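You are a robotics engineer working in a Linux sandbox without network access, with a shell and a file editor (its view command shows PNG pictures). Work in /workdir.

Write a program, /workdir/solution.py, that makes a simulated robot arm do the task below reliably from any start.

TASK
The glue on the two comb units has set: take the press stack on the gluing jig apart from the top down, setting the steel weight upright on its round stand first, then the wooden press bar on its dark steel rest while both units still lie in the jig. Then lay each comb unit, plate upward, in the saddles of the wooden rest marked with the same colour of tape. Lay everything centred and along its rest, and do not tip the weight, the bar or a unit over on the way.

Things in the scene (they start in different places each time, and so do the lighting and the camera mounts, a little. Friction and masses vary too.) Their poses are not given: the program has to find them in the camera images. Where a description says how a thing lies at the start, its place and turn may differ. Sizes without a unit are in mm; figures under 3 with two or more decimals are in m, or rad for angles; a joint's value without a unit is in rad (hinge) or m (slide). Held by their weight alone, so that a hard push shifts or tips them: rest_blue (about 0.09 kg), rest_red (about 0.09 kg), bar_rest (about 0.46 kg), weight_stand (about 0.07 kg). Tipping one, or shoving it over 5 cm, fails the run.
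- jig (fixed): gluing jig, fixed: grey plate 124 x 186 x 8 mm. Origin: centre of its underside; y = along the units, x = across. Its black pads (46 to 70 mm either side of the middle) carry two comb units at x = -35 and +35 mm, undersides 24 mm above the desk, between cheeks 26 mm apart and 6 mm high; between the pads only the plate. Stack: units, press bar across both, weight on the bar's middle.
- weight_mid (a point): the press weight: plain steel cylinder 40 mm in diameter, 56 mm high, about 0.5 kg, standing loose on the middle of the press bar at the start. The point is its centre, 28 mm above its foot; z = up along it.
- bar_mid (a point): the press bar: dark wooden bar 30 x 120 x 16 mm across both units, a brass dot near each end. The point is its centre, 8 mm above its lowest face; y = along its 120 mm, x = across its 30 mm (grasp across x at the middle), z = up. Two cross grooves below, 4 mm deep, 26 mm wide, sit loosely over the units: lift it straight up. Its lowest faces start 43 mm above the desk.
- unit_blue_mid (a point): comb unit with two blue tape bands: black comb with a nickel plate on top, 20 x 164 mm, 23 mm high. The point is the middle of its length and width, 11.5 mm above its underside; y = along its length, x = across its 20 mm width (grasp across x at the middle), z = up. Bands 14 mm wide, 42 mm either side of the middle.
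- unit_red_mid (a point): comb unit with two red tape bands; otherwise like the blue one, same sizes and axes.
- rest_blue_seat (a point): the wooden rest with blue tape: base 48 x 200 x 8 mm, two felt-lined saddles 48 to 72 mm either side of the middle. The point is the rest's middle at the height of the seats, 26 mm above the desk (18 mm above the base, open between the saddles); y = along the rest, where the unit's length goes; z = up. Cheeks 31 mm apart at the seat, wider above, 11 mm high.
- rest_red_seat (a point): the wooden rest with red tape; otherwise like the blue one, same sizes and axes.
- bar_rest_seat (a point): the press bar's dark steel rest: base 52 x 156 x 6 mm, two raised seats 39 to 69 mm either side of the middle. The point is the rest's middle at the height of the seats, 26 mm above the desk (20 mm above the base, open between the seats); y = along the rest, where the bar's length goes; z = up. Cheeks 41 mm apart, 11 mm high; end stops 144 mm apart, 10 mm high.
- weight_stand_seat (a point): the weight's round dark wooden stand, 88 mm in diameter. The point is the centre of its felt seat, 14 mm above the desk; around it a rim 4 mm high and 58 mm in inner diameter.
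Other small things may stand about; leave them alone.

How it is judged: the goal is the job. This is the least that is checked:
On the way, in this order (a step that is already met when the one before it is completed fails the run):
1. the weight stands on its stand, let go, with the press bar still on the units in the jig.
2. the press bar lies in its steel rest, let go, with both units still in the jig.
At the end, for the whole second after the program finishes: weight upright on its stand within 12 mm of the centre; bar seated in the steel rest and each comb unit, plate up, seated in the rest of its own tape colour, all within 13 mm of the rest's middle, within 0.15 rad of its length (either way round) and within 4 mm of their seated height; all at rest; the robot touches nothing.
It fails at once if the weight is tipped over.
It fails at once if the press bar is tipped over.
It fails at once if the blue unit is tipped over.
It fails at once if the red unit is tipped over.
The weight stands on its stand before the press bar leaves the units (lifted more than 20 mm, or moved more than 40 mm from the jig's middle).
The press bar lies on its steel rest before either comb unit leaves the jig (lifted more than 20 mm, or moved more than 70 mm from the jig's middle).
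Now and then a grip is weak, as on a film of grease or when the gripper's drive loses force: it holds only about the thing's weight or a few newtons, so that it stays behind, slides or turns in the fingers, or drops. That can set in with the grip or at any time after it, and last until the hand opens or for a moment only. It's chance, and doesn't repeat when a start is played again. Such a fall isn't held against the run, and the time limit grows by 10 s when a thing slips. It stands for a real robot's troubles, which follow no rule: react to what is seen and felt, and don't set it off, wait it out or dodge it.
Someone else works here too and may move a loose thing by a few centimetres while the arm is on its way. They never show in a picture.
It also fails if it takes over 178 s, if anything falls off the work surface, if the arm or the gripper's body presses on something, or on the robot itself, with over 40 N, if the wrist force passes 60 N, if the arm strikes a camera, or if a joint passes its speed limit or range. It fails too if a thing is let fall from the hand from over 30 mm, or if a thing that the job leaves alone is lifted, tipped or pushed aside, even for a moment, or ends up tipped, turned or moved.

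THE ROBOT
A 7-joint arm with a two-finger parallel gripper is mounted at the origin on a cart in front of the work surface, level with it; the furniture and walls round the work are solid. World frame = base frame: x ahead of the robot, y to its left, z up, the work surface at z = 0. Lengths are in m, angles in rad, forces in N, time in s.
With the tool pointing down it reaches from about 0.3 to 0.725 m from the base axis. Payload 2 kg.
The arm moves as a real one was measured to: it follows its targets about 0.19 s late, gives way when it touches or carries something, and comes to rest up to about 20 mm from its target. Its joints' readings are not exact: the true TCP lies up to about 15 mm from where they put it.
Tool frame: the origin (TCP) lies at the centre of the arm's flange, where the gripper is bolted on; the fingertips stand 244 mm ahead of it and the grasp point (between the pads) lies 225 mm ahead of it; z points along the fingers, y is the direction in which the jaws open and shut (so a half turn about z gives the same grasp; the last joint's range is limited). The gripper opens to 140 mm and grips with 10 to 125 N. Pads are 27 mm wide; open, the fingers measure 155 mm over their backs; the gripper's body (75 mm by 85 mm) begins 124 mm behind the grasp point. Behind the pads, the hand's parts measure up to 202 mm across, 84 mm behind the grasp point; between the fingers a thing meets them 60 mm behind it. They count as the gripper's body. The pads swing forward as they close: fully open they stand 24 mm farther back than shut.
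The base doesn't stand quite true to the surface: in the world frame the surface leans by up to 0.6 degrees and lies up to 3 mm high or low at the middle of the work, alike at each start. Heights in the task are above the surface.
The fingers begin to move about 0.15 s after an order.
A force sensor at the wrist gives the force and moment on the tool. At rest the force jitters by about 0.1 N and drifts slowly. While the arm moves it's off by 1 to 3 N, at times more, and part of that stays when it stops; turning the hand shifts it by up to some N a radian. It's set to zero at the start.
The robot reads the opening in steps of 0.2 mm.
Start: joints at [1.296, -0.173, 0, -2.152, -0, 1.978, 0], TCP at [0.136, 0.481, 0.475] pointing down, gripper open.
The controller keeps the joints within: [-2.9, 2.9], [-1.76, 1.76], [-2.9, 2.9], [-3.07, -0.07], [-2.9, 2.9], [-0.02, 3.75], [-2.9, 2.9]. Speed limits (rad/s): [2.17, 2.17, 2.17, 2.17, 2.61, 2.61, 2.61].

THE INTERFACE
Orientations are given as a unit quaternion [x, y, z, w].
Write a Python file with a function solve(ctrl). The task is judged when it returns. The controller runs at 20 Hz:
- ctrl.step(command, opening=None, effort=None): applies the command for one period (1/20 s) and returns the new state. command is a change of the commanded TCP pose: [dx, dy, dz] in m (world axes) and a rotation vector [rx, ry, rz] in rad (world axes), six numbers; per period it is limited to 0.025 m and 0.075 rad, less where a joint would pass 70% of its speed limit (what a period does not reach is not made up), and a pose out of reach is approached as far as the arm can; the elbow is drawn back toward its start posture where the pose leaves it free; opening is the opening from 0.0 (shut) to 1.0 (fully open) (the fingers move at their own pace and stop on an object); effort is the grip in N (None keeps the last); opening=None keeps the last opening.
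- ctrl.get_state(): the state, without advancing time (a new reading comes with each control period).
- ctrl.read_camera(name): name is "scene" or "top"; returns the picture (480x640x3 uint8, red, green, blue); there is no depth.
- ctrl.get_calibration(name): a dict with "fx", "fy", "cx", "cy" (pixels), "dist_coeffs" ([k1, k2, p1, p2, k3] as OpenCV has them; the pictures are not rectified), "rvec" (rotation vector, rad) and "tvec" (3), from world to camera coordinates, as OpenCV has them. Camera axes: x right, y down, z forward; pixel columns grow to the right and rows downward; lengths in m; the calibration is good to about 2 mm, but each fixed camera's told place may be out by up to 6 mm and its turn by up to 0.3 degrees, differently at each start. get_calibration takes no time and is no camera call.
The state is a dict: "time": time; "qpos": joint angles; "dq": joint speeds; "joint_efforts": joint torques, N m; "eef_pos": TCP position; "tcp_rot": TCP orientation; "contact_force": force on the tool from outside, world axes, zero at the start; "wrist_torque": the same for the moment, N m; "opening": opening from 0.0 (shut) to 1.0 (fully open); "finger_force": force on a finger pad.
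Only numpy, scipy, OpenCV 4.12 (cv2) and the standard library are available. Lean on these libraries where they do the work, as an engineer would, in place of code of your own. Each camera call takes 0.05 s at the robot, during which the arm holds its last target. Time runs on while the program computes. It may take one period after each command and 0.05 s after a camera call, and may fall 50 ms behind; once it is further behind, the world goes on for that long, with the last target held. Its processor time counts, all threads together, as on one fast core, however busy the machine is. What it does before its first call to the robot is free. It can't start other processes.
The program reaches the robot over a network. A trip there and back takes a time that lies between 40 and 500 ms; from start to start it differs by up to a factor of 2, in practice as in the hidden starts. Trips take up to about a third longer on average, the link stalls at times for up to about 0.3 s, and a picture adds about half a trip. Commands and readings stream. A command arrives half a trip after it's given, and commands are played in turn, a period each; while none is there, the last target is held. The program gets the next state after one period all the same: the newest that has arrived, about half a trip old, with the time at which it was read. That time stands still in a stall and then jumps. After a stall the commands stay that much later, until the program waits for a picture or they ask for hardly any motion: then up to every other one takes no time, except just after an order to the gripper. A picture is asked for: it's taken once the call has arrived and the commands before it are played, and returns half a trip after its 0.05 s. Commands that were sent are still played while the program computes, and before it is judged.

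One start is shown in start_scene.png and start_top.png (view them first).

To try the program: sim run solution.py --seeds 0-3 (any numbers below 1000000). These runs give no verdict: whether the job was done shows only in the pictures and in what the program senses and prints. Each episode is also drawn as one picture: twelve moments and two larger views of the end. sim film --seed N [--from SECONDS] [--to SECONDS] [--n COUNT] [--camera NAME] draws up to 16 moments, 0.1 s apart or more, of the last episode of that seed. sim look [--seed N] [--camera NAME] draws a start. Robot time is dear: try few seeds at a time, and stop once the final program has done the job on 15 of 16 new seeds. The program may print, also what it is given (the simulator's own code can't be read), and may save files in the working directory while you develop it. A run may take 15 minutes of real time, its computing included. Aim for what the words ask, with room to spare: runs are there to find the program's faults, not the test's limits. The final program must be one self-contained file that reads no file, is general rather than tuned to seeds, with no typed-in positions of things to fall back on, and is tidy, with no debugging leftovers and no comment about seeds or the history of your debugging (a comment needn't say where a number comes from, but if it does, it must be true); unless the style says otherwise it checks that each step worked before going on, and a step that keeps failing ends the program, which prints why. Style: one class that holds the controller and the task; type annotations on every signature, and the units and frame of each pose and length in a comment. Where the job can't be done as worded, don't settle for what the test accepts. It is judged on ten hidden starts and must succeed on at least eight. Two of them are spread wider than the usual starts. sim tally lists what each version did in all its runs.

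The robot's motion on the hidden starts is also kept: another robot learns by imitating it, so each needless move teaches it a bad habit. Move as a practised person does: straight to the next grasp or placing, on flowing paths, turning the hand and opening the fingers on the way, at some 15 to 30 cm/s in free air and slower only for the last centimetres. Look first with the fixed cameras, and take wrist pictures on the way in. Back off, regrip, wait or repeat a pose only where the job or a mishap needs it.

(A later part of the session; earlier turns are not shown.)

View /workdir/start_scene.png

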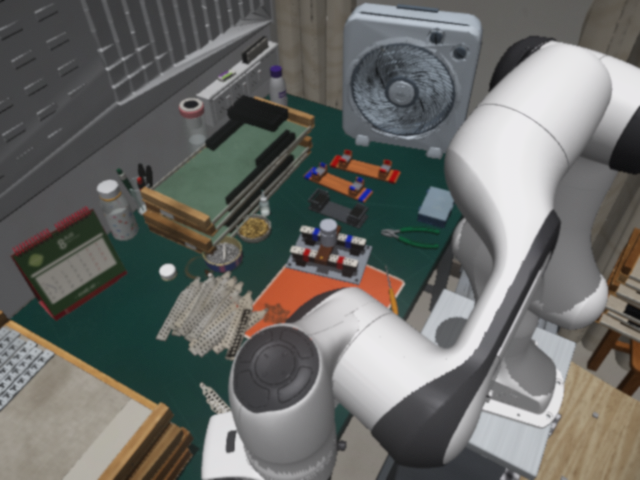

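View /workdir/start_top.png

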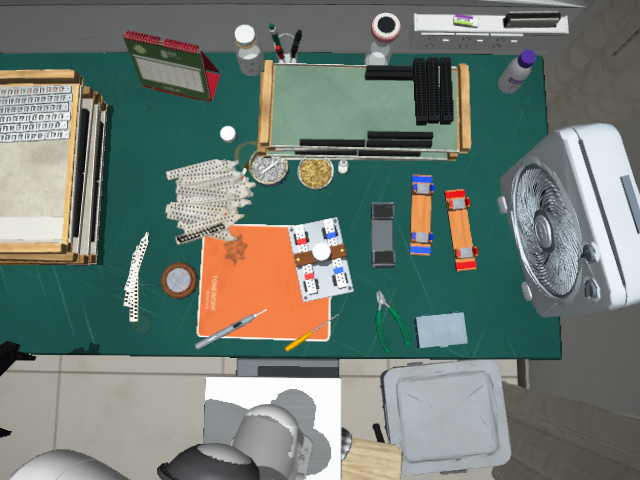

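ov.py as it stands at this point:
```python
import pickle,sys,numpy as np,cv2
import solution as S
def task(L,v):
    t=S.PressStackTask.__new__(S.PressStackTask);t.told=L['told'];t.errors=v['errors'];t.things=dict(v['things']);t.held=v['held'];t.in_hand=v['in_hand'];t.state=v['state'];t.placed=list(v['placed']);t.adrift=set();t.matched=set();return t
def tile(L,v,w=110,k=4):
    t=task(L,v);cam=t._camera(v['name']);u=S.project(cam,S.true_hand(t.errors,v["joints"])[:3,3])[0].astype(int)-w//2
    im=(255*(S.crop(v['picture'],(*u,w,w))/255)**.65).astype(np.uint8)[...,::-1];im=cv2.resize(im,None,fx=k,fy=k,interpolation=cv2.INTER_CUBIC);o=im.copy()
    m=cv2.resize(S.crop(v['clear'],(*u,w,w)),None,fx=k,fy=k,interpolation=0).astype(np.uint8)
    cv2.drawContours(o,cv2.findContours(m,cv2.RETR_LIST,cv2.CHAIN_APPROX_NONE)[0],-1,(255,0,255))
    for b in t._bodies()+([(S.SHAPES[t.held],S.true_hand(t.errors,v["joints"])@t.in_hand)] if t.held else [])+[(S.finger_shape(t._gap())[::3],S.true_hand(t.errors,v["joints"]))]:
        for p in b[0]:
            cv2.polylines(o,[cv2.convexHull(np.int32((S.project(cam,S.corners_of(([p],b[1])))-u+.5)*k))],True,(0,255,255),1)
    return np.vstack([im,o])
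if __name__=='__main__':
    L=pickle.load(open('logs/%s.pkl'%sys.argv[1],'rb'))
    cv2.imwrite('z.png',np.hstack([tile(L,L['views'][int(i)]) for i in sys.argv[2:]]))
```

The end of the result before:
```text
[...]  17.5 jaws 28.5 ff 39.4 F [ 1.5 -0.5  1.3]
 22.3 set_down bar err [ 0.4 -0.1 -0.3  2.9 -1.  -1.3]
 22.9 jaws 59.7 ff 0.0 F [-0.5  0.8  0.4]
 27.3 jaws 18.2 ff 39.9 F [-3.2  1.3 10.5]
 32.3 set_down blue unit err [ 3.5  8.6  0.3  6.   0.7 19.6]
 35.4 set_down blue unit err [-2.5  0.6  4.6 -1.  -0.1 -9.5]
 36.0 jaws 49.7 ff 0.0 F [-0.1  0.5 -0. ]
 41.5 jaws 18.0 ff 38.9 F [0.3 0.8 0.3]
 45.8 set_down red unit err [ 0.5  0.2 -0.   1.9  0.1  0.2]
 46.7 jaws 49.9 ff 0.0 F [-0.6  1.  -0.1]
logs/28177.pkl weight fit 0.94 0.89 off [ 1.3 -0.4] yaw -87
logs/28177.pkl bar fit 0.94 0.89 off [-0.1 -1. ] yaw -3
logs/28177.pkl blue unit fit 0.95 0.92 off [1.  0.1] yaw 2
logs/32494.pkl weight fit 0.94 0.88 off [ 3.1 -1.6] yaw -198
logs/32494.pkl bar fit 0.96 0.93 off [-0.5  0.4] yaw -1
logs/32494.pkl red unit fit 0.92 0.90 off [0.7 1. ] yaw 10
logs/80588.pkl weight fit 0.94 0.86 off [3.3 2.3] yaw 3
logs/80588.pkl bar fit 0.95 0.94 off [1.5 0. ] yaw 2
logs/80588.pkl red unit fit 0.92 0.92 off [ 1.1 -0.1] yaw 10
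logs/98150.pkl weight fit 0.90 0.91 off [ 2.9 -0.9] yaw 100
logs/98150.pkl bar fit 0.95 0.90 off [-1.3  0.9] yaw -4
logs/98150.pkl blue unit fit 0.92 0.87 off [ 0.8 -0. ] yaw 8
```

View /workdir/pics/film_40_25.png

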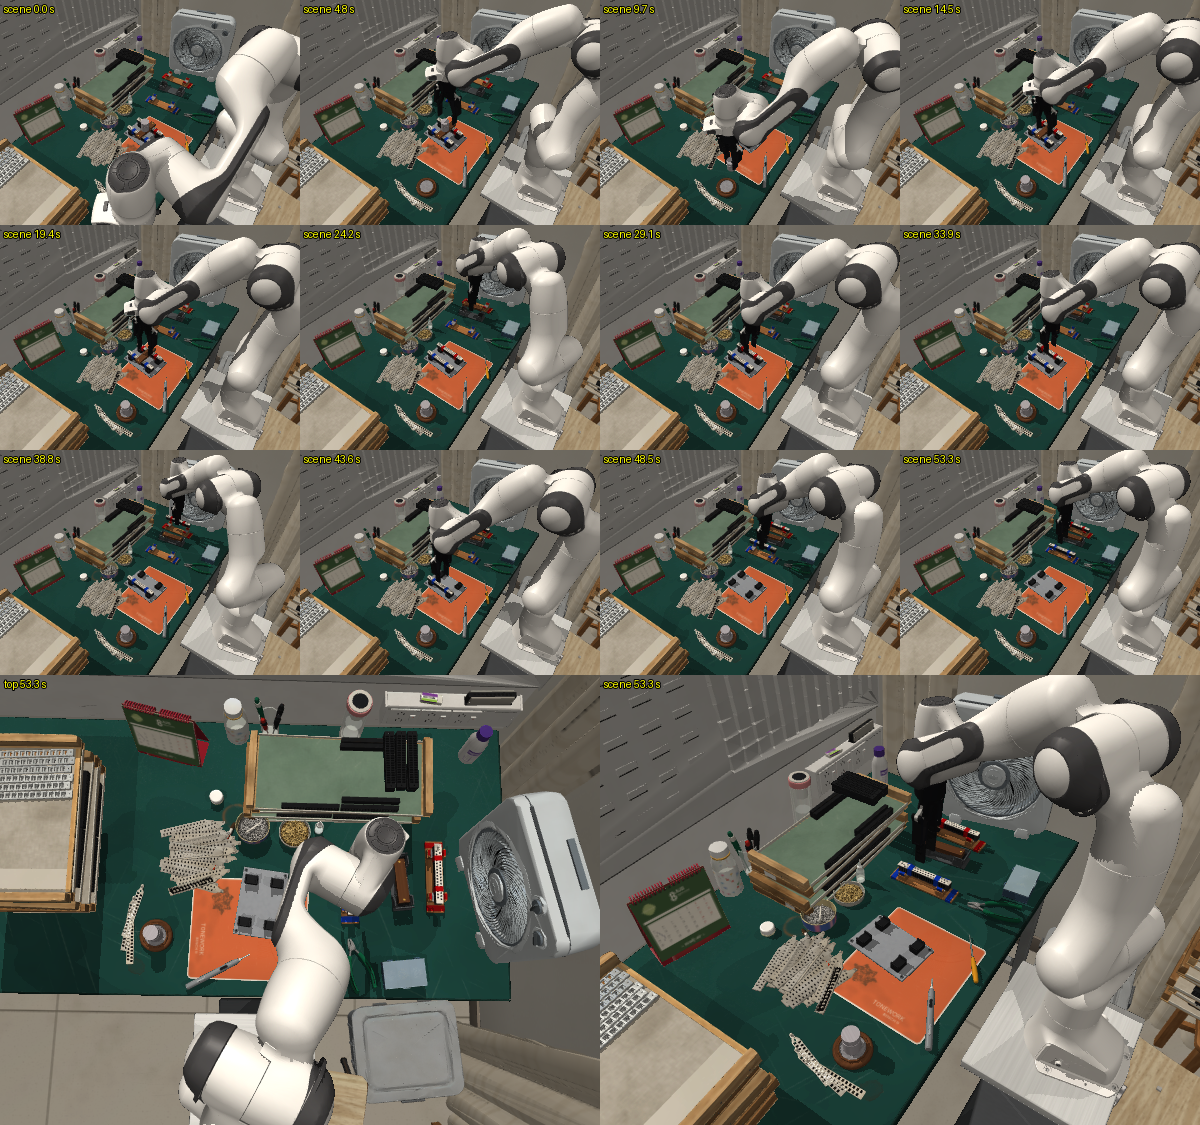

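```bash
cd /workdir && export OMP_NUM_THREADS=1; grep -v learn logs/02147.txt | sed -n '/27.3 jaws/,/45.8/p'; python3 - <<'E'
import pickle,numpy as np,solution as S
np.set_printoptions(precision=3,suppress=True)
for t in('17213','23443','02147','28177'):
    L=pickle.load(open('logs/%s.pkl'%t,'rb'));s=min(L['steps'],key=lambda s:s[2][1,3]+s[2][2,3])
    F=S.link_frames(s[0]['qpos']);print(t,s[0]['qpos'],'lug',F[6][:3,:3]@[.707,.707,0],'flange',(F[6]@S.FLANGE)[:3,3],'hand',s[2][:3,3])
E
python3 meas.py | grep -E "02147|17213|23443"; grep -h "hold fit" logs/17213.txt logs/23443.txt; python3 ov.py 02147 13 14 15
```

View /workdir/z.png

```text
 27.3 jaws 18.2 ff 39.9 F [-3.2  1.3 10.5]
 27.3    locate top bar fit 0.95 d [-0.4  0.4 -6.3]
 27.3    locate top bar rest fit 0.94 d [-0.  -0.   0.7]
 27.3    locate top blue rest fit 0.91 d [-0.   0.1  0.3]
 30.5 look scene #13 err [-4.4  3.1 -0.7  0.3 -1.3 -2.6]
 30.5    hold fit 0.90 [-1.2  8.7  2.6  0.3 -0.6  2.1]
 30.5    locate scene blue rest fit 0.83 d [ 0.6 -0.8  2.3]
 32.3 set_down blue unit err [ 3.5  8.6  0.3  6.   0.7 19.6]
 33.6 look scene #14 err [ -4.8 -18.4  -0.5   6.   -0.3 -18.6]
 33.6    hold fit 0.84 [ 0.3  7.8 -2.9 40.9 -0.1 10.1]
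 33.6    hold fit 0.62 [  4.6   7.3  -9.   40.2 -53.   14.6]
 33.6    hold fit 0.56 [  5.3   7.2 -11.2  39.8 -80.2  17. ]
 33.6    hold fit 0.65 [  2.5   7.4  -8.   40.7 -10.6  11. ]
 33.6    hold fit 0.84 [ 0.1  7.8 -2.7 41.   8.8  9.4]
 33.6    hold fit 0.27 [-13.    6.7 -20.4  46.1 463.5 -29.6]
 33.6    locate scene blue rest fit 0.82 d [-0.4  5.  26.2]
 35.4 set_down blue unit err [-2.5  0.6  4.6 -1.  -0.1 -9.5]
 36.0 look top #15 err [-0.3 -1.   1.2 -4.5 -4.2 -9. ]
 36.0 jaws 49.7 ff 0.0 F [-0.1  0.5 -0. ]
 39.3 look scene #16 err [-2.4 -1.3  1.7 -8.4  6.5 12.9]
 39.3    locate scene red unit fit 0.75 d [-0.6 -0.   4.1]
 40.8 reach_down True err [-0.   0.2 12.8  2.1  1.8 -0.2]
 41.5 look top #17 err [ 0.3  0.2 -0.3  1.6  2.  -0. ]
 41.5 jaws 18.0 ff 38.9 F [0.3 0.8 0.3]
 41.5    locate top blue unit fit 0.91 d [ 1.1 -0.7  1.2]
 41.5    locate top blue rest fit 0.88 d [-0.1 -0.2 -0.8]
 41.5    locate top red rest fit 0.95 d [0.1 0.1 0.4]
 44.0 look scene #18 err [-3.2 -1.  -0.  -2.8 -2.4 -6.3]
 44.0    hold fit 0.93 [-2.1  8.2  1.3  0.5 -1.5  2.1]
 44.0    locate scene red rest fit 0.88 d [-0.1 -0.1 -6.9]
 45.8 set_down red unit err [ 0.5  0.2 -0.   1.9  0.1  0.2]
17213 [-0.581  0.603 -0.134 -1.657 -0.087  2.364 -0.569] lug [ 0.664 -0.737  0.129] flange [ 0.532 -0.448  0.272] hand [ 0.53  -0.478  0.041]
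23443 [-0.569  0.597 -0.152 -1.677 -0.08   2.397 -0.635] lug [ 0.707 -0.693  0.141] flange [ 0.528 -0.448  0.271] hand [ 0.529 -0.481  0.039]
02147 [-0.64   0.606 -0.081 -1.633 -0.068  2.328 -0.669] lug [ 0.713 -0.694  0.098] flange [ 0.528 -0.456  0.275] hand [ 0.528 -0.476  0.041]
28177 [-0.566  0.58  -0.186 -1.68   0.121  2.269 -0.753] lug [ 0.674 -0.738  0.021] flange [ 0.508 -0.452  0.271] hand [ 0.51  -0.446  0.036]
logs/02147.pkl weight fit 0.96 0.95 off [ 2.  -0.1] yaw 75
logs/02147.pkl bar fit 0.95 0.94 off [0.  0.4] yaw -7
logs/02147.pkl blue unit fit 0.91 0.86 off [-1.3 -0.1] yaw -7
logs/17213.pkl weight fit 0.93 0.89 off [1.4 0.8] yaw -28
logs/17213.pkl bar fit 0.94 0.82 off [-0.6  1.8] yaw 2
logs/17213.pkl blue unit fit 0.91 0.77 off [0.6 1.3] yaw 8
logs/23443.pkl weight fit 0.93 0.92 off [ 2.2 -0.1] yaw -127
logs/23443.pkl bar fit 0.96 0.78 off [-2.1  1.2] yaw 5
logs/23443.pkl red unit fit 0.89 0.90 off [0.3 0.3] yaw 5
 19.6    hold fit 0.86 [-0.7  7.1 -1.8 -1.3 17.  32.9]
 28.7    hold fit 0.82 [ 0.4  7.2  0.   3.4  2.9 -0.4]
 37.8    hold fit 0.91 [-0.7  6.6 -1.   0.4 -1.2  3.7]
 23.7    hold fit 0.93 [-3.8  7.2  1.1 -0.9 14.2 22.9]
 38.4    hold fit 0.86 [-0.6  5.9  0.2  3.2 -1.6  0.3]
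 48.1    hold fit 0.90 [-1.4  7.  -0.3  0.4  8.  -4.9]
```

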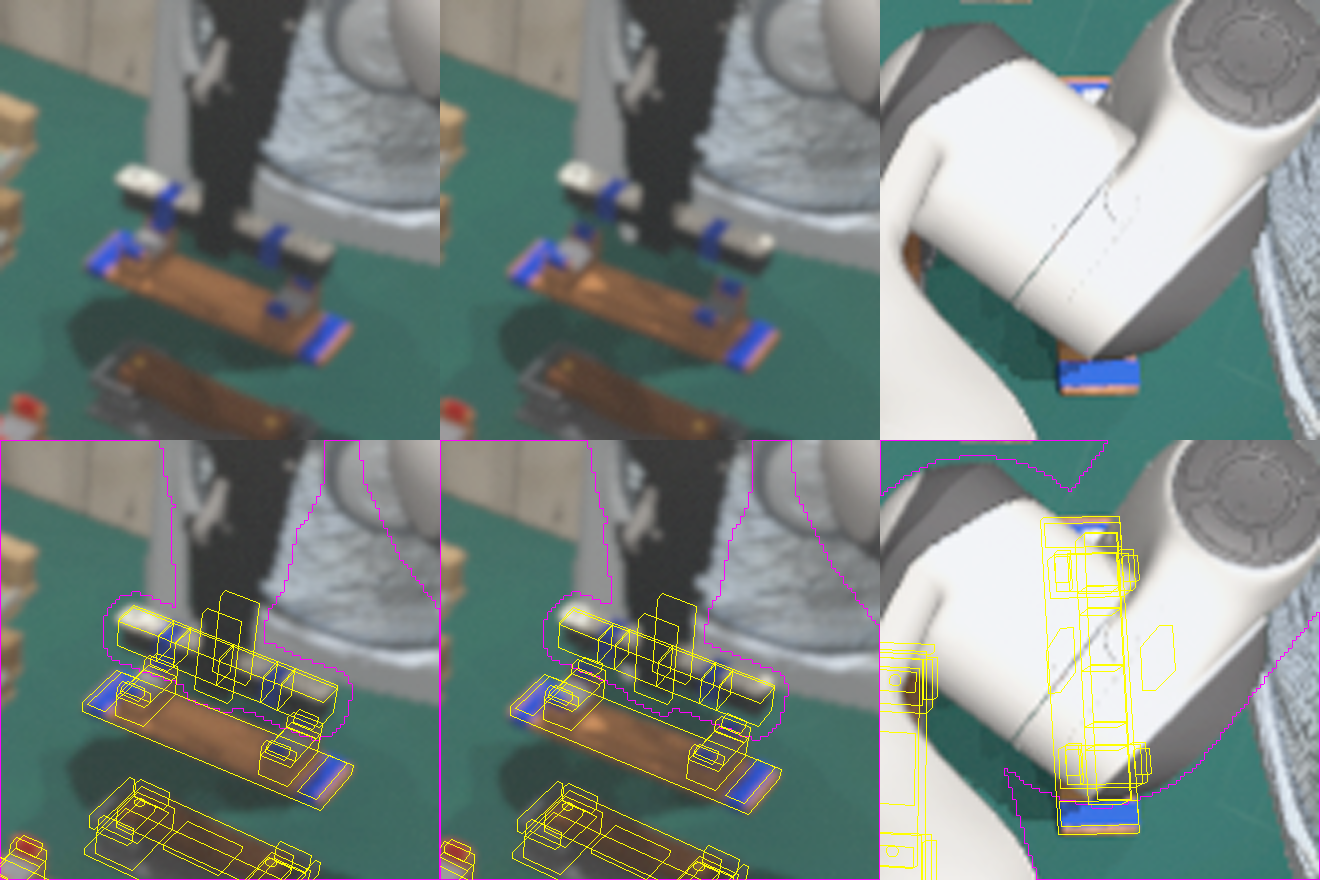

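```bash
cd /workdir && export OMP_NUM_THREADS=1; cat t5.py | head -40; for i in 0 1 2 3; do python3 t5.py $i > t5_$i.txt 2>&1 & done; wait; tail -n 16 t5_*.txt | cut -c1-200; python3 -m pyflakes solution.py 2>&1 | head
```

```text
# survey offline, with altered lighting
import glob,json,sys,time,pickle,numpy as np,cv2,os
import solution as S
np.set_printoptions(precision=1,suppress=True,linewidth=200)
class C:
    def __init__(s,f,fn): s.c=json.load(open(f));s.f=f;s.fn=fn;s.t=0
    def get_state(s): return dict(time=s.t,qpos=np.array([1.296,-.171,0,-2.152,0,1.978,0]),dq=np.zeros(7),opening=1.)
    def get_calibration(s,n): return s.c[n]
    def read_camera(s,n): s.t+=.3;return np.clip(s.fn(cv2.imread(s.f[:-5]+f'_{n}.png')[...,::-1].astype(float)),0,255).astype(np.uint8)
a0=S.align;fits=[]
def al(*a): r=a0(*a);fits.append(r[1]);return r
S.align=al
fns=dict(plain=lambda i:i,dim=lambda i:i*.55,bright=lambda i:i*1.35,warm=lambda i:i*[1.1,.97,.8],cool=lambda i:i*[.85,.97,1.15],noisy=lambda i:cv2.GaussianBlur(i*.75,(0,0),.8)+np.random.normal(0,4,i.shape))
for f in sorted(glob.glob('data/*.json'))[int(sys.argv[1])::4]:
    out=f
    for k,fn in fns.items():
        fits.clear();t=S.PressStackTask(C(f,fn));t0=time.process_time()
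        try: t._survey()
        except RuntimeError as e: out+=' %s:%s'%(k,e);continue
        if k=='plain':ref=t.things;out+=' %.2fs %s\n    '%(time.process_time()-t0,(np.array(fits)*100).astype(int))
        d={n:np.linalg.norm((p-ref[n])[:2,3])*1e3 for n,p in t.things.items()};w=max(d,key=d.get);out+=' %s: %s %.1f m%d|'%(k,w,d[w],len(t.matched))
    print(out)
==> t5_0.txt <==
data/0_80846.json 1.27s [67 64 62 89 89 89 87 87 95 88 90 95 91 91 92 97 94 93]
     plain: jig 0.0 m5| dim: weight 0.2 m5| bright: weight 0.8 m5| warm: bar 0.3 m5| cool: weight 0.4 m5| noisy: weight 1.1 m5|
data/10_12005.json 1.10s [78 84 83 89 91 91 91 94 89 92 94 97 97 92 97 93 63]
     plain: jig 0.0 m5| dim: jig 0.4 m5| bright: stand 0.3 m5| warm: bar 0.3 m5| cool: bar 0.2 m5| noisy: weight 0.6 m5|
data/2_97958.json 1.29s [78 76 77 88 88 93 92 91 94 85 91 94 97 97 93 89 90 94]
     plain: jig 0.0 m5| dim: stand 0.3 m5| bright: red rest 0.3 m5| warm: weight 0.3 m5| cool: bar 0.1 m5| noisy: bar 0.8 m5|
data/6_5227.json 1.11s [83 92 88 92 92 90 87 91 90 93 95 96 92 95 93 91]
     plain: jig 0.0 m5| dim: jig 0.2 m5| bright: weight 0.5 m5| warm: blue unit 0.4 m5| cool: stand 0.5 m4| noisy: bar 0.6 m5|

==> t5_1.txt <==
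data/0_80848.json 1.33s [71 56 55 91 90 87 89 88 87 85 92 96 94 94 91 95 93 94]
     plain: jig 0.0 m5| dim: weight 0.4 m5| bright: weight 0.5 m5| warm: jig 0.3 m5| cool: weight 0.6 m5| noisy: weight 3.0 m5|
data/2_97700.json 1.09s [78 86 81 88 89 80 94 90 87 90 95 95 88 94 93 69]
     plain: jig 0.0 m5| dim: red rest 0.1 m5| bright: weight 0.4 m5| warm: red rest 0.1 m5| cool: bar 0.2 m5| noisy: bar 3.1 m5|
data/6_3356.json 1.18s [80 94 94 92 92 92 92 94 91 93 94 97 97 92 96 89 91]
     plain: jig 0.0 m5| dim: jig 0.2 m5| bright: weight 0.4 m5| warm: stand 0.2 m5| cool: weight 0.4 m5| noisy: weight 0.5 m5|
data/8_9351.json 1.13s [67 68 63 83 83 90 90 81 88 89 89 94 97 91 94 94]
     plain: jig 0.0 m4| dim: stand 0.4 m4| bright: red rest 0.3 m4| warm: bar 0.2 m4| cool: weight 0.2 m4| noisy: weight 1.0 m3|

==> t5_2.txt <==
data/10_11424.json 1.26s [73 82 81 89 89 90 88 87 90 84 92 93 93 93 86 94 92 68]
     plain: jig 0.0 m5| dim: bar 0.3 m5| bright: bar 0.4 m5| warm: jig 0.4 m5| cool: jig 0.2 m5| noisy: bar 1.0 m5|
data/2_97871.json 1.09s [72 68 68 88 88 91 92 92 93 90 88 93 96 96 92 64 94]
     plain: jig 0.0 m4| dim: jig 0.5 m4| bright: blue rest 0.8 m4| warm: blue rest 0.3 m4| cool: jig 0.4 m4| noisy: bar 0.8 m3|
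data/6_4341.json 1.19s [86 96 91 91 93 93 94 91 90 95 97 97 94 96 90 93]
     plain: jig 0.0 m5| dim: stand 0.1 m5| bright: stand 0.5 m5| warm: weight 0.1 m5| cool: weight 0.2 m5| noisy: weight 0.3 m5|

==> t5_3.txt <==
data/10_11825.json 1.19s [79 83 82 89 92 91 92 85 89 91 92 94 94 93 88 93 94]
     plain: jig 0.0 m5| dim: bar rest 0.2 m5| bright: jig 0.7 m5| warm: weight 0.2 m5| cool: weight 0.2 m5| noisy: bar rest 0.6 m5|
data/2_97943.json 1.03s [82 87 87 89 90 90 87 93 91 94 94 93 91 96 93 91]
     plain: jig 0.0 m5| dim: jig 0.2 m5| bright: weight 0.6 m5| warm: red rest 0.2 m5| cool: stand 0.3 m5| noisy: weight 0.6 m5|
data/6_5214.json 1.13s [87 91 89 90 91 91 94 92 89 94 96 96 90 94 93 94]
     plain: jig 0.0 m5| dim: jig 0.2 m5| bright: stand 0.3 m5| warm: bar 0.1 m5| cool: weight 0.4 m5| noisy: bar 1.1 m5|
```

```bash
cd /workdir && sim run solution.py --seeds 100-107
```

```text
seed 100: ran (44.94 s, 1.99 s of it while the program computed)
  peaks (forces smoothed over 0.04 s; joint_speed as a share of its limit): {'wrist_N': 8.12, 'joint_speed': 0.33}
  printed:
    Done: the weight, the bar and both units are on their rests.
seed 101: ran (42.39 s, 1.43 s of it while the program computed)
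  peaks (forces smoothed over 0.04 s; joint_speed as a share of its limit): {'wrist_N': 7.31, 'joint_speed': 0.37}
  printed:
    Done: the weight, the bar and both units are on their rests.
seed 102: ran (45.32 s, 1.73 s of it while the program computed)
  peaks (forces smoothed over 0.04 s; joint_speed as a share of its limit): {'wrist_N': 7.54, 'joint_speed': 0.3}; upsets: ['weight_stand was moved 26 mm at 3.2 s']
  printed:
    Done: the weight, the bar and both units are on their rests.
seed 103: ran (49.33 s, 1.72 s of it while the program computed)
  peaks (forces smoothed over 0.04 s; joint_speed as a share of its limit): {'wrist_N': 7.48, 'joint_speed': 0.32}; upsets: ['weight_stand was moved 18 mm at 3.2 s']
  printed:
    At 37.9 s the grip on the red unit is weak.
    Done: the weight, the bar and both units are on their rests.
seed 104: ran (41.93 s, 1.41 s of it while the program computed)
  peaks (forces smoothed over 0.04 s; joint_speed as a share of its limit): {'wrist_N': 5.83, 'joint_speed': 0.32}
  printed:
    Done: the weight, the bar and both units are on their rests.
seed 105: ran (45.79 s, 1.76 s of it while the program computed)
  peaks (forces smoothed over 0.04 s; joint_speed as a share of its limit): {'wrist_N': 8.69, 'joint_speed': 0.29}; upsets: ['weight_stand was moved 29 mm at 3.6 s']
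  printed:
    Done: the weight, the bar and both units are on their rests.
seed 106: ran (42.73 s, 1.81 s of it while the program computed)
  peaks (forces smoothed over 0.04 s; joint_speed as a share of its limit): {'wrist_N': 7.16, 'joint_speed': 0.31}
  printed:
    Done: the weight, the bar and both units are on their rests.
seed 107: ran (42.83 s, 1.6 s of it while the program computed)
  peaks (forces smoothed over 0.04 s; joint_speed as a share of its limit): {'wrist_N': 7.95, 'joint_speed': 0.33}
  printed:
    Done: the weight, the bar and both units are on their rests.
seed 100 drawn, picture: /workdir/pics/film_49_100.png
seed 101 drawn, picture: /workdir/pics/film_49_101.png
seed 102 drawn, picture: /workdir/pics/film_49_102.png
seed 103 drawn, picture: /workdir/pics/film_49_103.png
seed 104 drawn, picture: /workdir/pics/film_49_104.png
seed 105 drawn, picture: /workdir/pics/film_49_105.png
seed 106 drawn, picture: /workdir/pics/film_49_106.png
seed 107 drawn, picture: /workdir/pics/film_49_107.png
8 run
```

```bash
cd /workdir && cat > ends.py <<'E'
import sys,cv2,numpy as np
rows=[]
for f in sys.argv[1:]:
    im=cv2.imread(f);a=im[810:990,100:500];b=im[780:1090,780:1060]
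    t=np.hstack([cv2.resize(a,(689,310),interpolation=cv2.INTER_CUBIC),b]);t=(255*(t/255)**.75).astype(np.uint8)
    cv2.putText(t,f.split('_')[-1][:-4],(5,20),0,.7,(0,255,255),2);rows.append(t)
cv2.imwrite('z.png',np.hstack([np.vstack(rows[:4]),np.vstack(rows[4:])]))
E
python3 ends.py pics/film_49_10?.png
```

View /workdir/z.png

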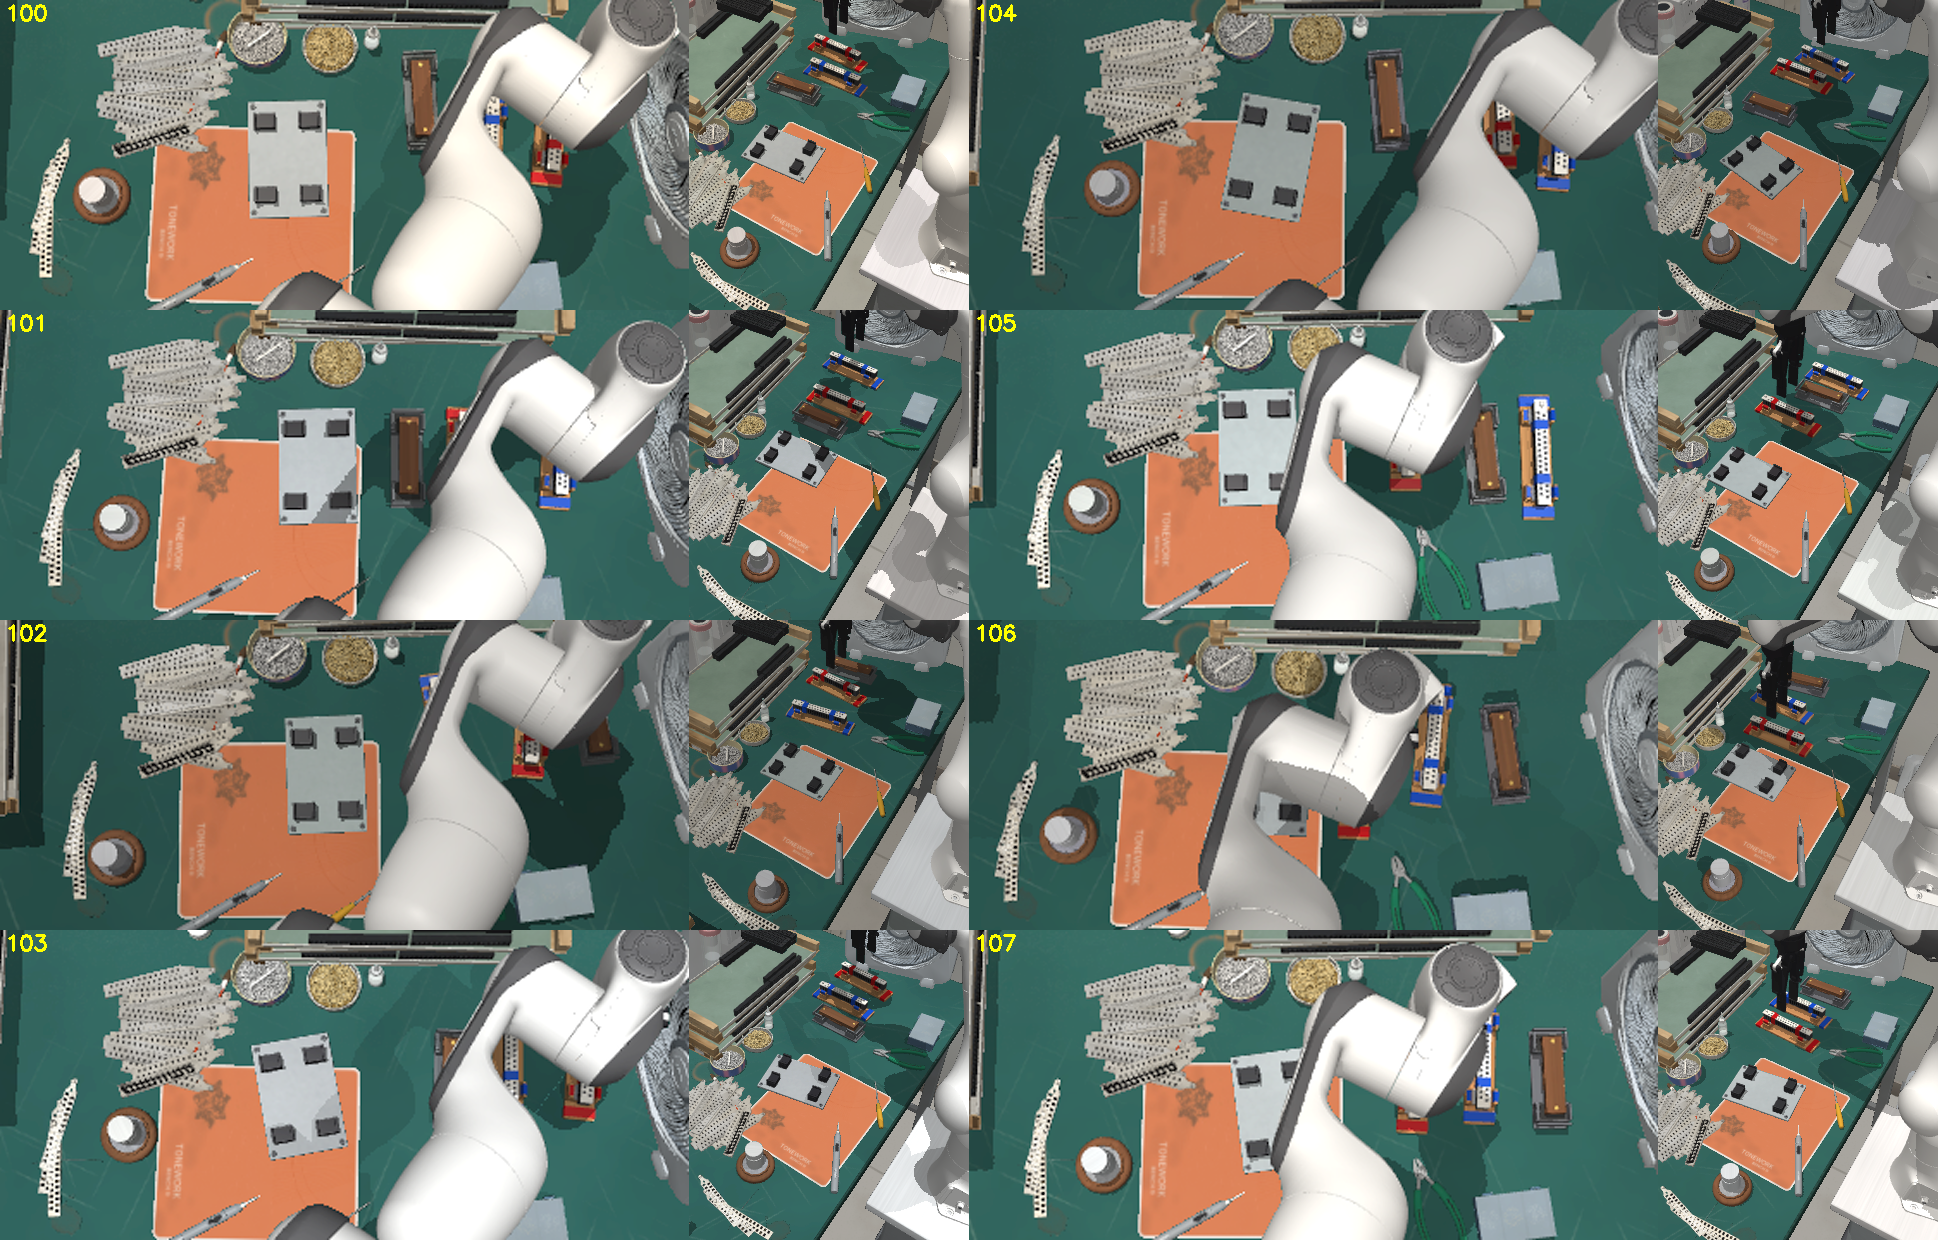

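```bash
cd /workdir && sim run solution.py --seeds 108-115 | tee r2.txt; python3 ends.py $(grep -o '/workdir/pics/[^ ]*png' r2.txt)
```

View /workdir/z.png

```text
seed 108: ran (48.09 s, 1.81 s of it while the program computed)
  peaks (forces smoothed over 0.04 s; joint_speed as a share of its limit): {'wrist_N': 6.87, 'joint_speed': 0.32}; upsets: ['weight_stand was moved 27 mm at 3.2 s']
  printed:
    At 19.2 s the grip on the bar is weak.
    Done: the weight, the bar and both units are on their rests.
seed 109: ran (43.29 s, 2.34 s of it while the program computed)
  peaks (forces smoothed over 0.04 s; joint_speed as a share of its limit): {'wrist_N': 6.29, 'joint_speed': 0.38}
  printed:
    At 19.8 s the bar has shifted in the fingers.
    Done: the weight, the bar and both units are on their rests.
seed 110: ran (51.24 s, 1.93 s of it while the program computed)
  peaks (forces smoothed over 0.04 s; joint_speed as a share of its limit): {'wrist_N': 7.76, 'joint_speed': 0.35}
  printed:
    At 40.2 s the grip on the red unit is weak.
    Done: the weight, the bar and both units are on their rests.
seed 111: ran (44.62 s, 1.67 s of it while the program computed)
  peaks (forces smoothed over 0.04 s; joint_speed as a share of its limit): {'wrist_N': 6.82, 'joint_speed': 0.37}
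  printed:
    Done: the weight, the bar and both units are on their rests.
seed 112: ran (44.72 s, 1.43 s of it while the program computed)
  peaks (forces smoothed over 0.04 s; joint_speed as a share of its limit): {'wrist_N': 6.66, 'joint_speed': 0.31}
  printed:
    Done: the weight, the bar and both units are on their rests.
seed 113: ran (42.83 s, 1.69 s of it while the program computed)
  peaks (forces smoothed over 0.04 s; joint_speed as a share of its limit): {'wrist_N': 7.09, 'joint_speed': 0.31}
  printed:
    Done: the weight, the bar and both units are on their rests.
seed 114: ran (44.05 s, 1.77 s of it while the program computed)
  peaks (forces smoothed over 0.04 s; joint_speed as a share of its limit): {'wrist_N': 7.76, 'joint_speed': 0.31}
  printed:
    Done: the weight, the bar and both units are on their rests.
seed 115: ran (42.08 s, 1.51 s of it while the program computed)
  peaks (forces smoothed over 0.04 s; joint_speed as a share of its limit): {'wrist_N': 7.5, 'joint_speed': 0.26}
  printed:
    Done: the weight, the bar and both units are on their rests.
seed 108 drawn, picture: /workdir/pics/film_57_108.png
seed 109 drawn, picture: /workdir/pics/film_57_109.png
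seed 110 drawn, picture: /workdir/pics/film_57_110.png
seed 111 drawn, picture: /workdir/pics/film_57_111.png
seed 112 drawn, picture: /workdir/pics/film_57_112.png
seed 113 drawn, picture: /workdir/pics/film_57_113.png
seed 114 drawn, picture: /workdir/pics/film_57_114.png
seed 115 drawn, picture: /workdir/pics/film_57_115.png
8 run
```

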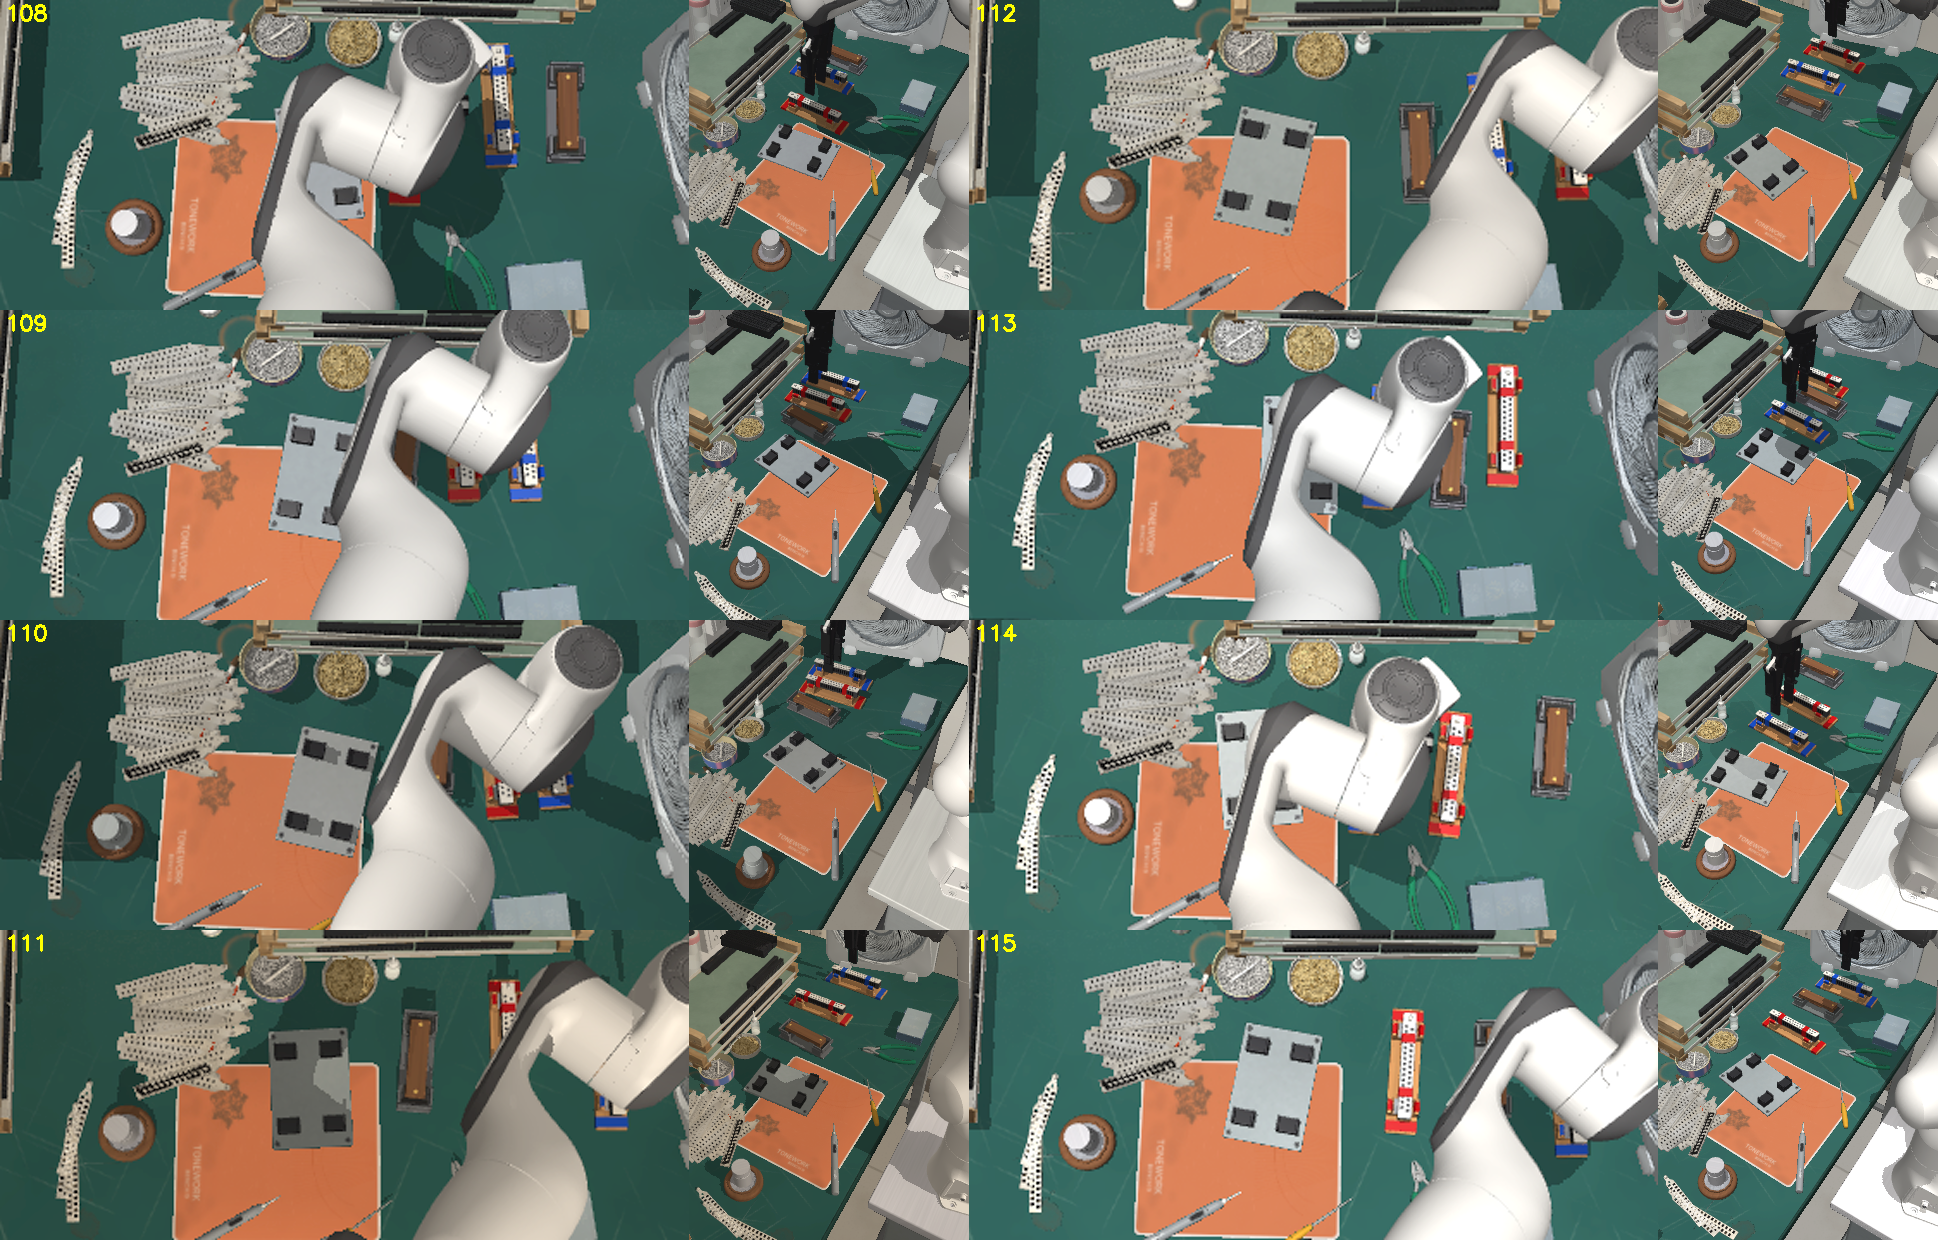

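```bash
cd /workdir && sim tally | tail -5; grep -n -i -E "seed|debug|pickle|open\(|import " solution.py; python3 - <<'E'
import ast,cv2,numpy as np
t=ast.parse(open('solution.py').read())
print([n.name for n in ast.walk(t) if isinstance(n,ast.ClassDef)],[n.name for n in ast.walk(t) if isinstance(n,ast.FunctionDef) and (n.returns is None or any(a.annotation is None and a.arg!='self' for a in n.args.args))])
E
sim film --seed 109 --from 19 --to 30 --n 4 --camera scene; sim film --seed 109 --from 24 --to 24.5 --n 1 --camera top
```

```text
version 7, dev.py: 4 runs, on seeds 7-10; peak wrist force 15 N, highest fall 76 mm, largest shift of a thing to be left alone 0 mm
version 8, dev.py: 8 runs, on seeds 20-27; peak wrist force 14 N, highest fall 0 mm, largest shift of a thing to be left alone 0 mm
version 9, dev.py: 2 runs, on seeds 21,25; peak wrist force 10 N, highest fall 0 mm, largest shift of a thing to be left alone 0 mm
version 10, dev.py: 1 runs, on seeds 22; peak wrist force 15 N, highest fall 0 mm, largest shift of a thing to be left alone 0 mm
version 11, solution.py as it stands: 16 runs, on seeds 100-115; peak wrist force 9 N, highest fall 0 mm, largest shift of a thing to be left alone 0 mm
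12:from __future__ import annotations
14:from collections import Counter, deque
15:from typing import Any, Callable
17:import cv2
18:import numpy as np
19:from scipy.interpolate import CubicHermiteSpline
20:from scipy.optimize import approx_fprime, minimize_scalar
21:from scipy.spatial.transform import Rotation
['PressStackTask'] []
picture: /workdir/pics/part_2_109.png
picture: /workdir/pics/part_3_109.png
```

View /workdir/pics/part_3_109.png

View /workdir/pics/part_2_109.png

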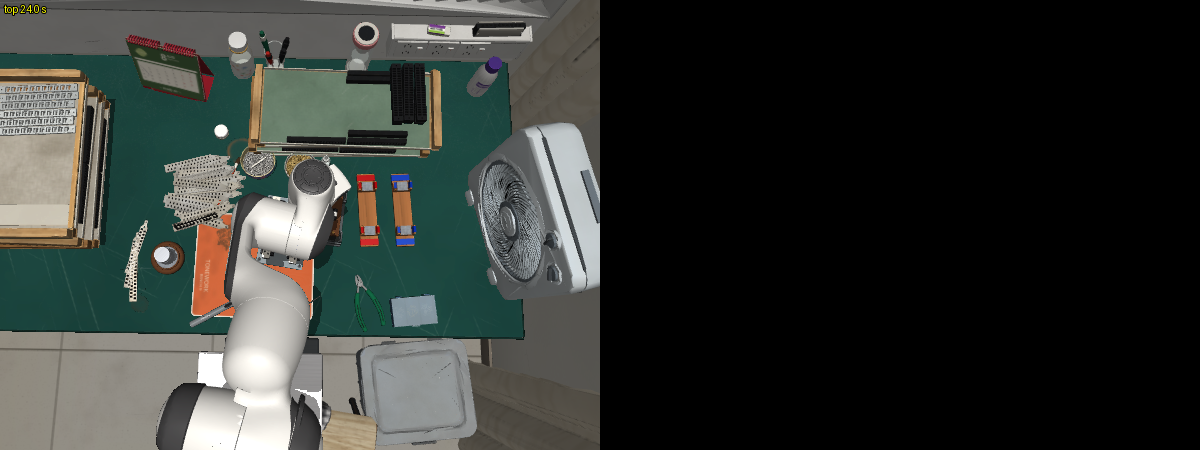

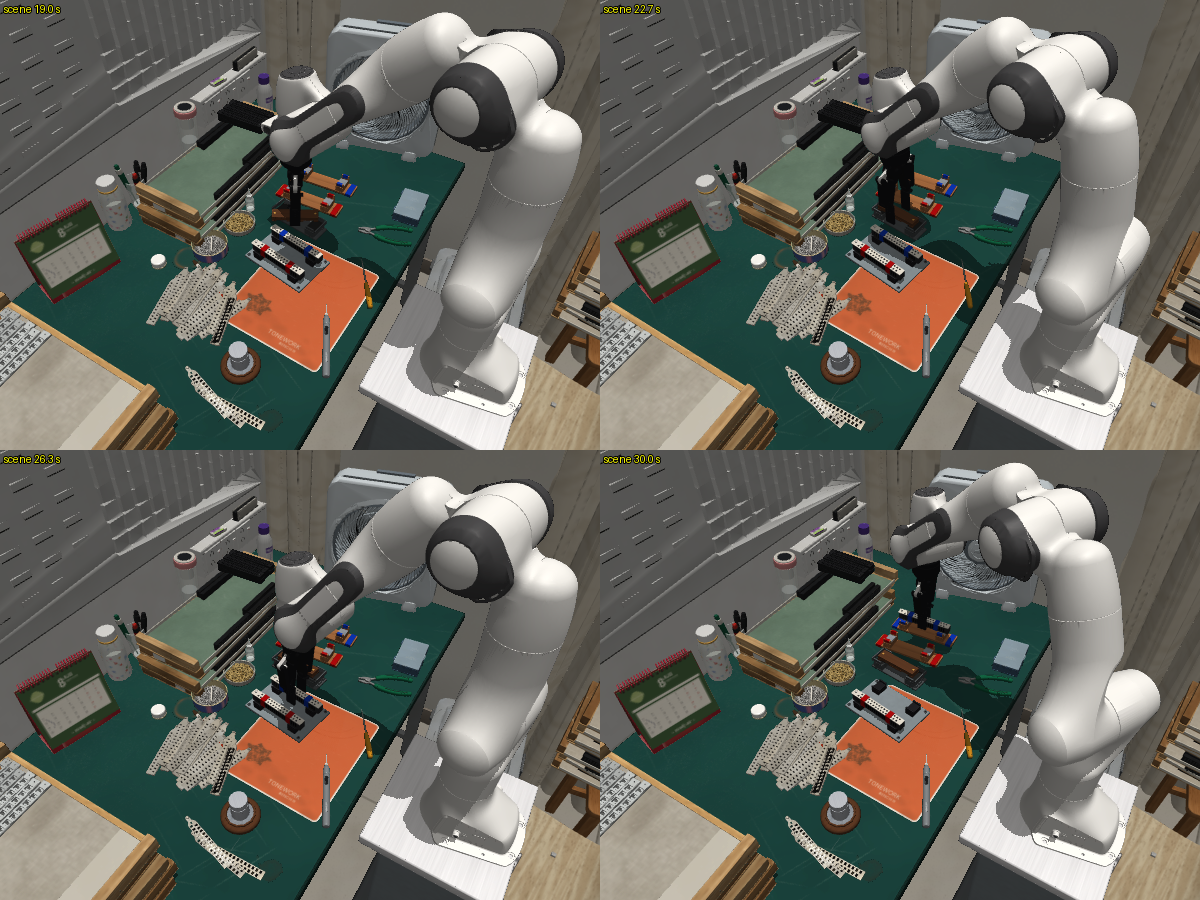

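```bash
cd /workdir && sim film --seed 109 --from 19.6 --to 31.5 --n 2 --camera scene && python3 - <<'E'
import cv2,numpy as np,glob,os
f=max(glob.glob('/workdir/pics/part_*_109.png'),key=os.path.getmtime);a=cv2.imread(f);e=cv2.imread('/workdir/pics/film_57_109.png')
T=[a[170:260,255:345],a[170:260,855:945],e[675+170:675+260,855:945]]
cv2.imwrite('/workdir/z.png',np.hstack([cv2.resize((255*(t/255)**.55).astype(np.uint8),None,fx=5,fy=5,interpolation=cv2.INTER_CUBIC) for t in T]))
E
```

View /workdir/z.png

```text
picture: /workdir/pics/part_4_109.png
```

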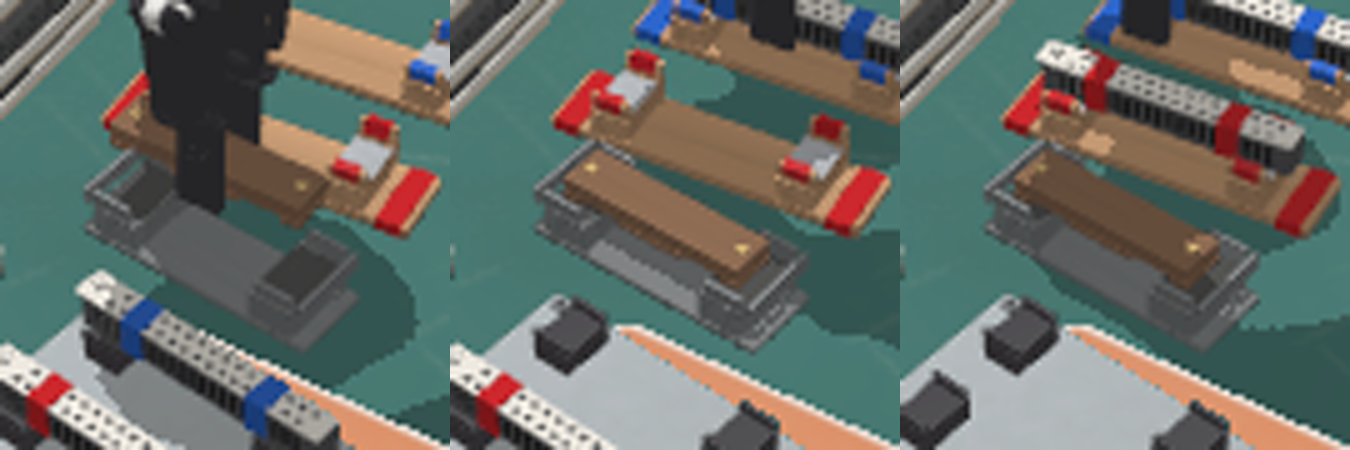

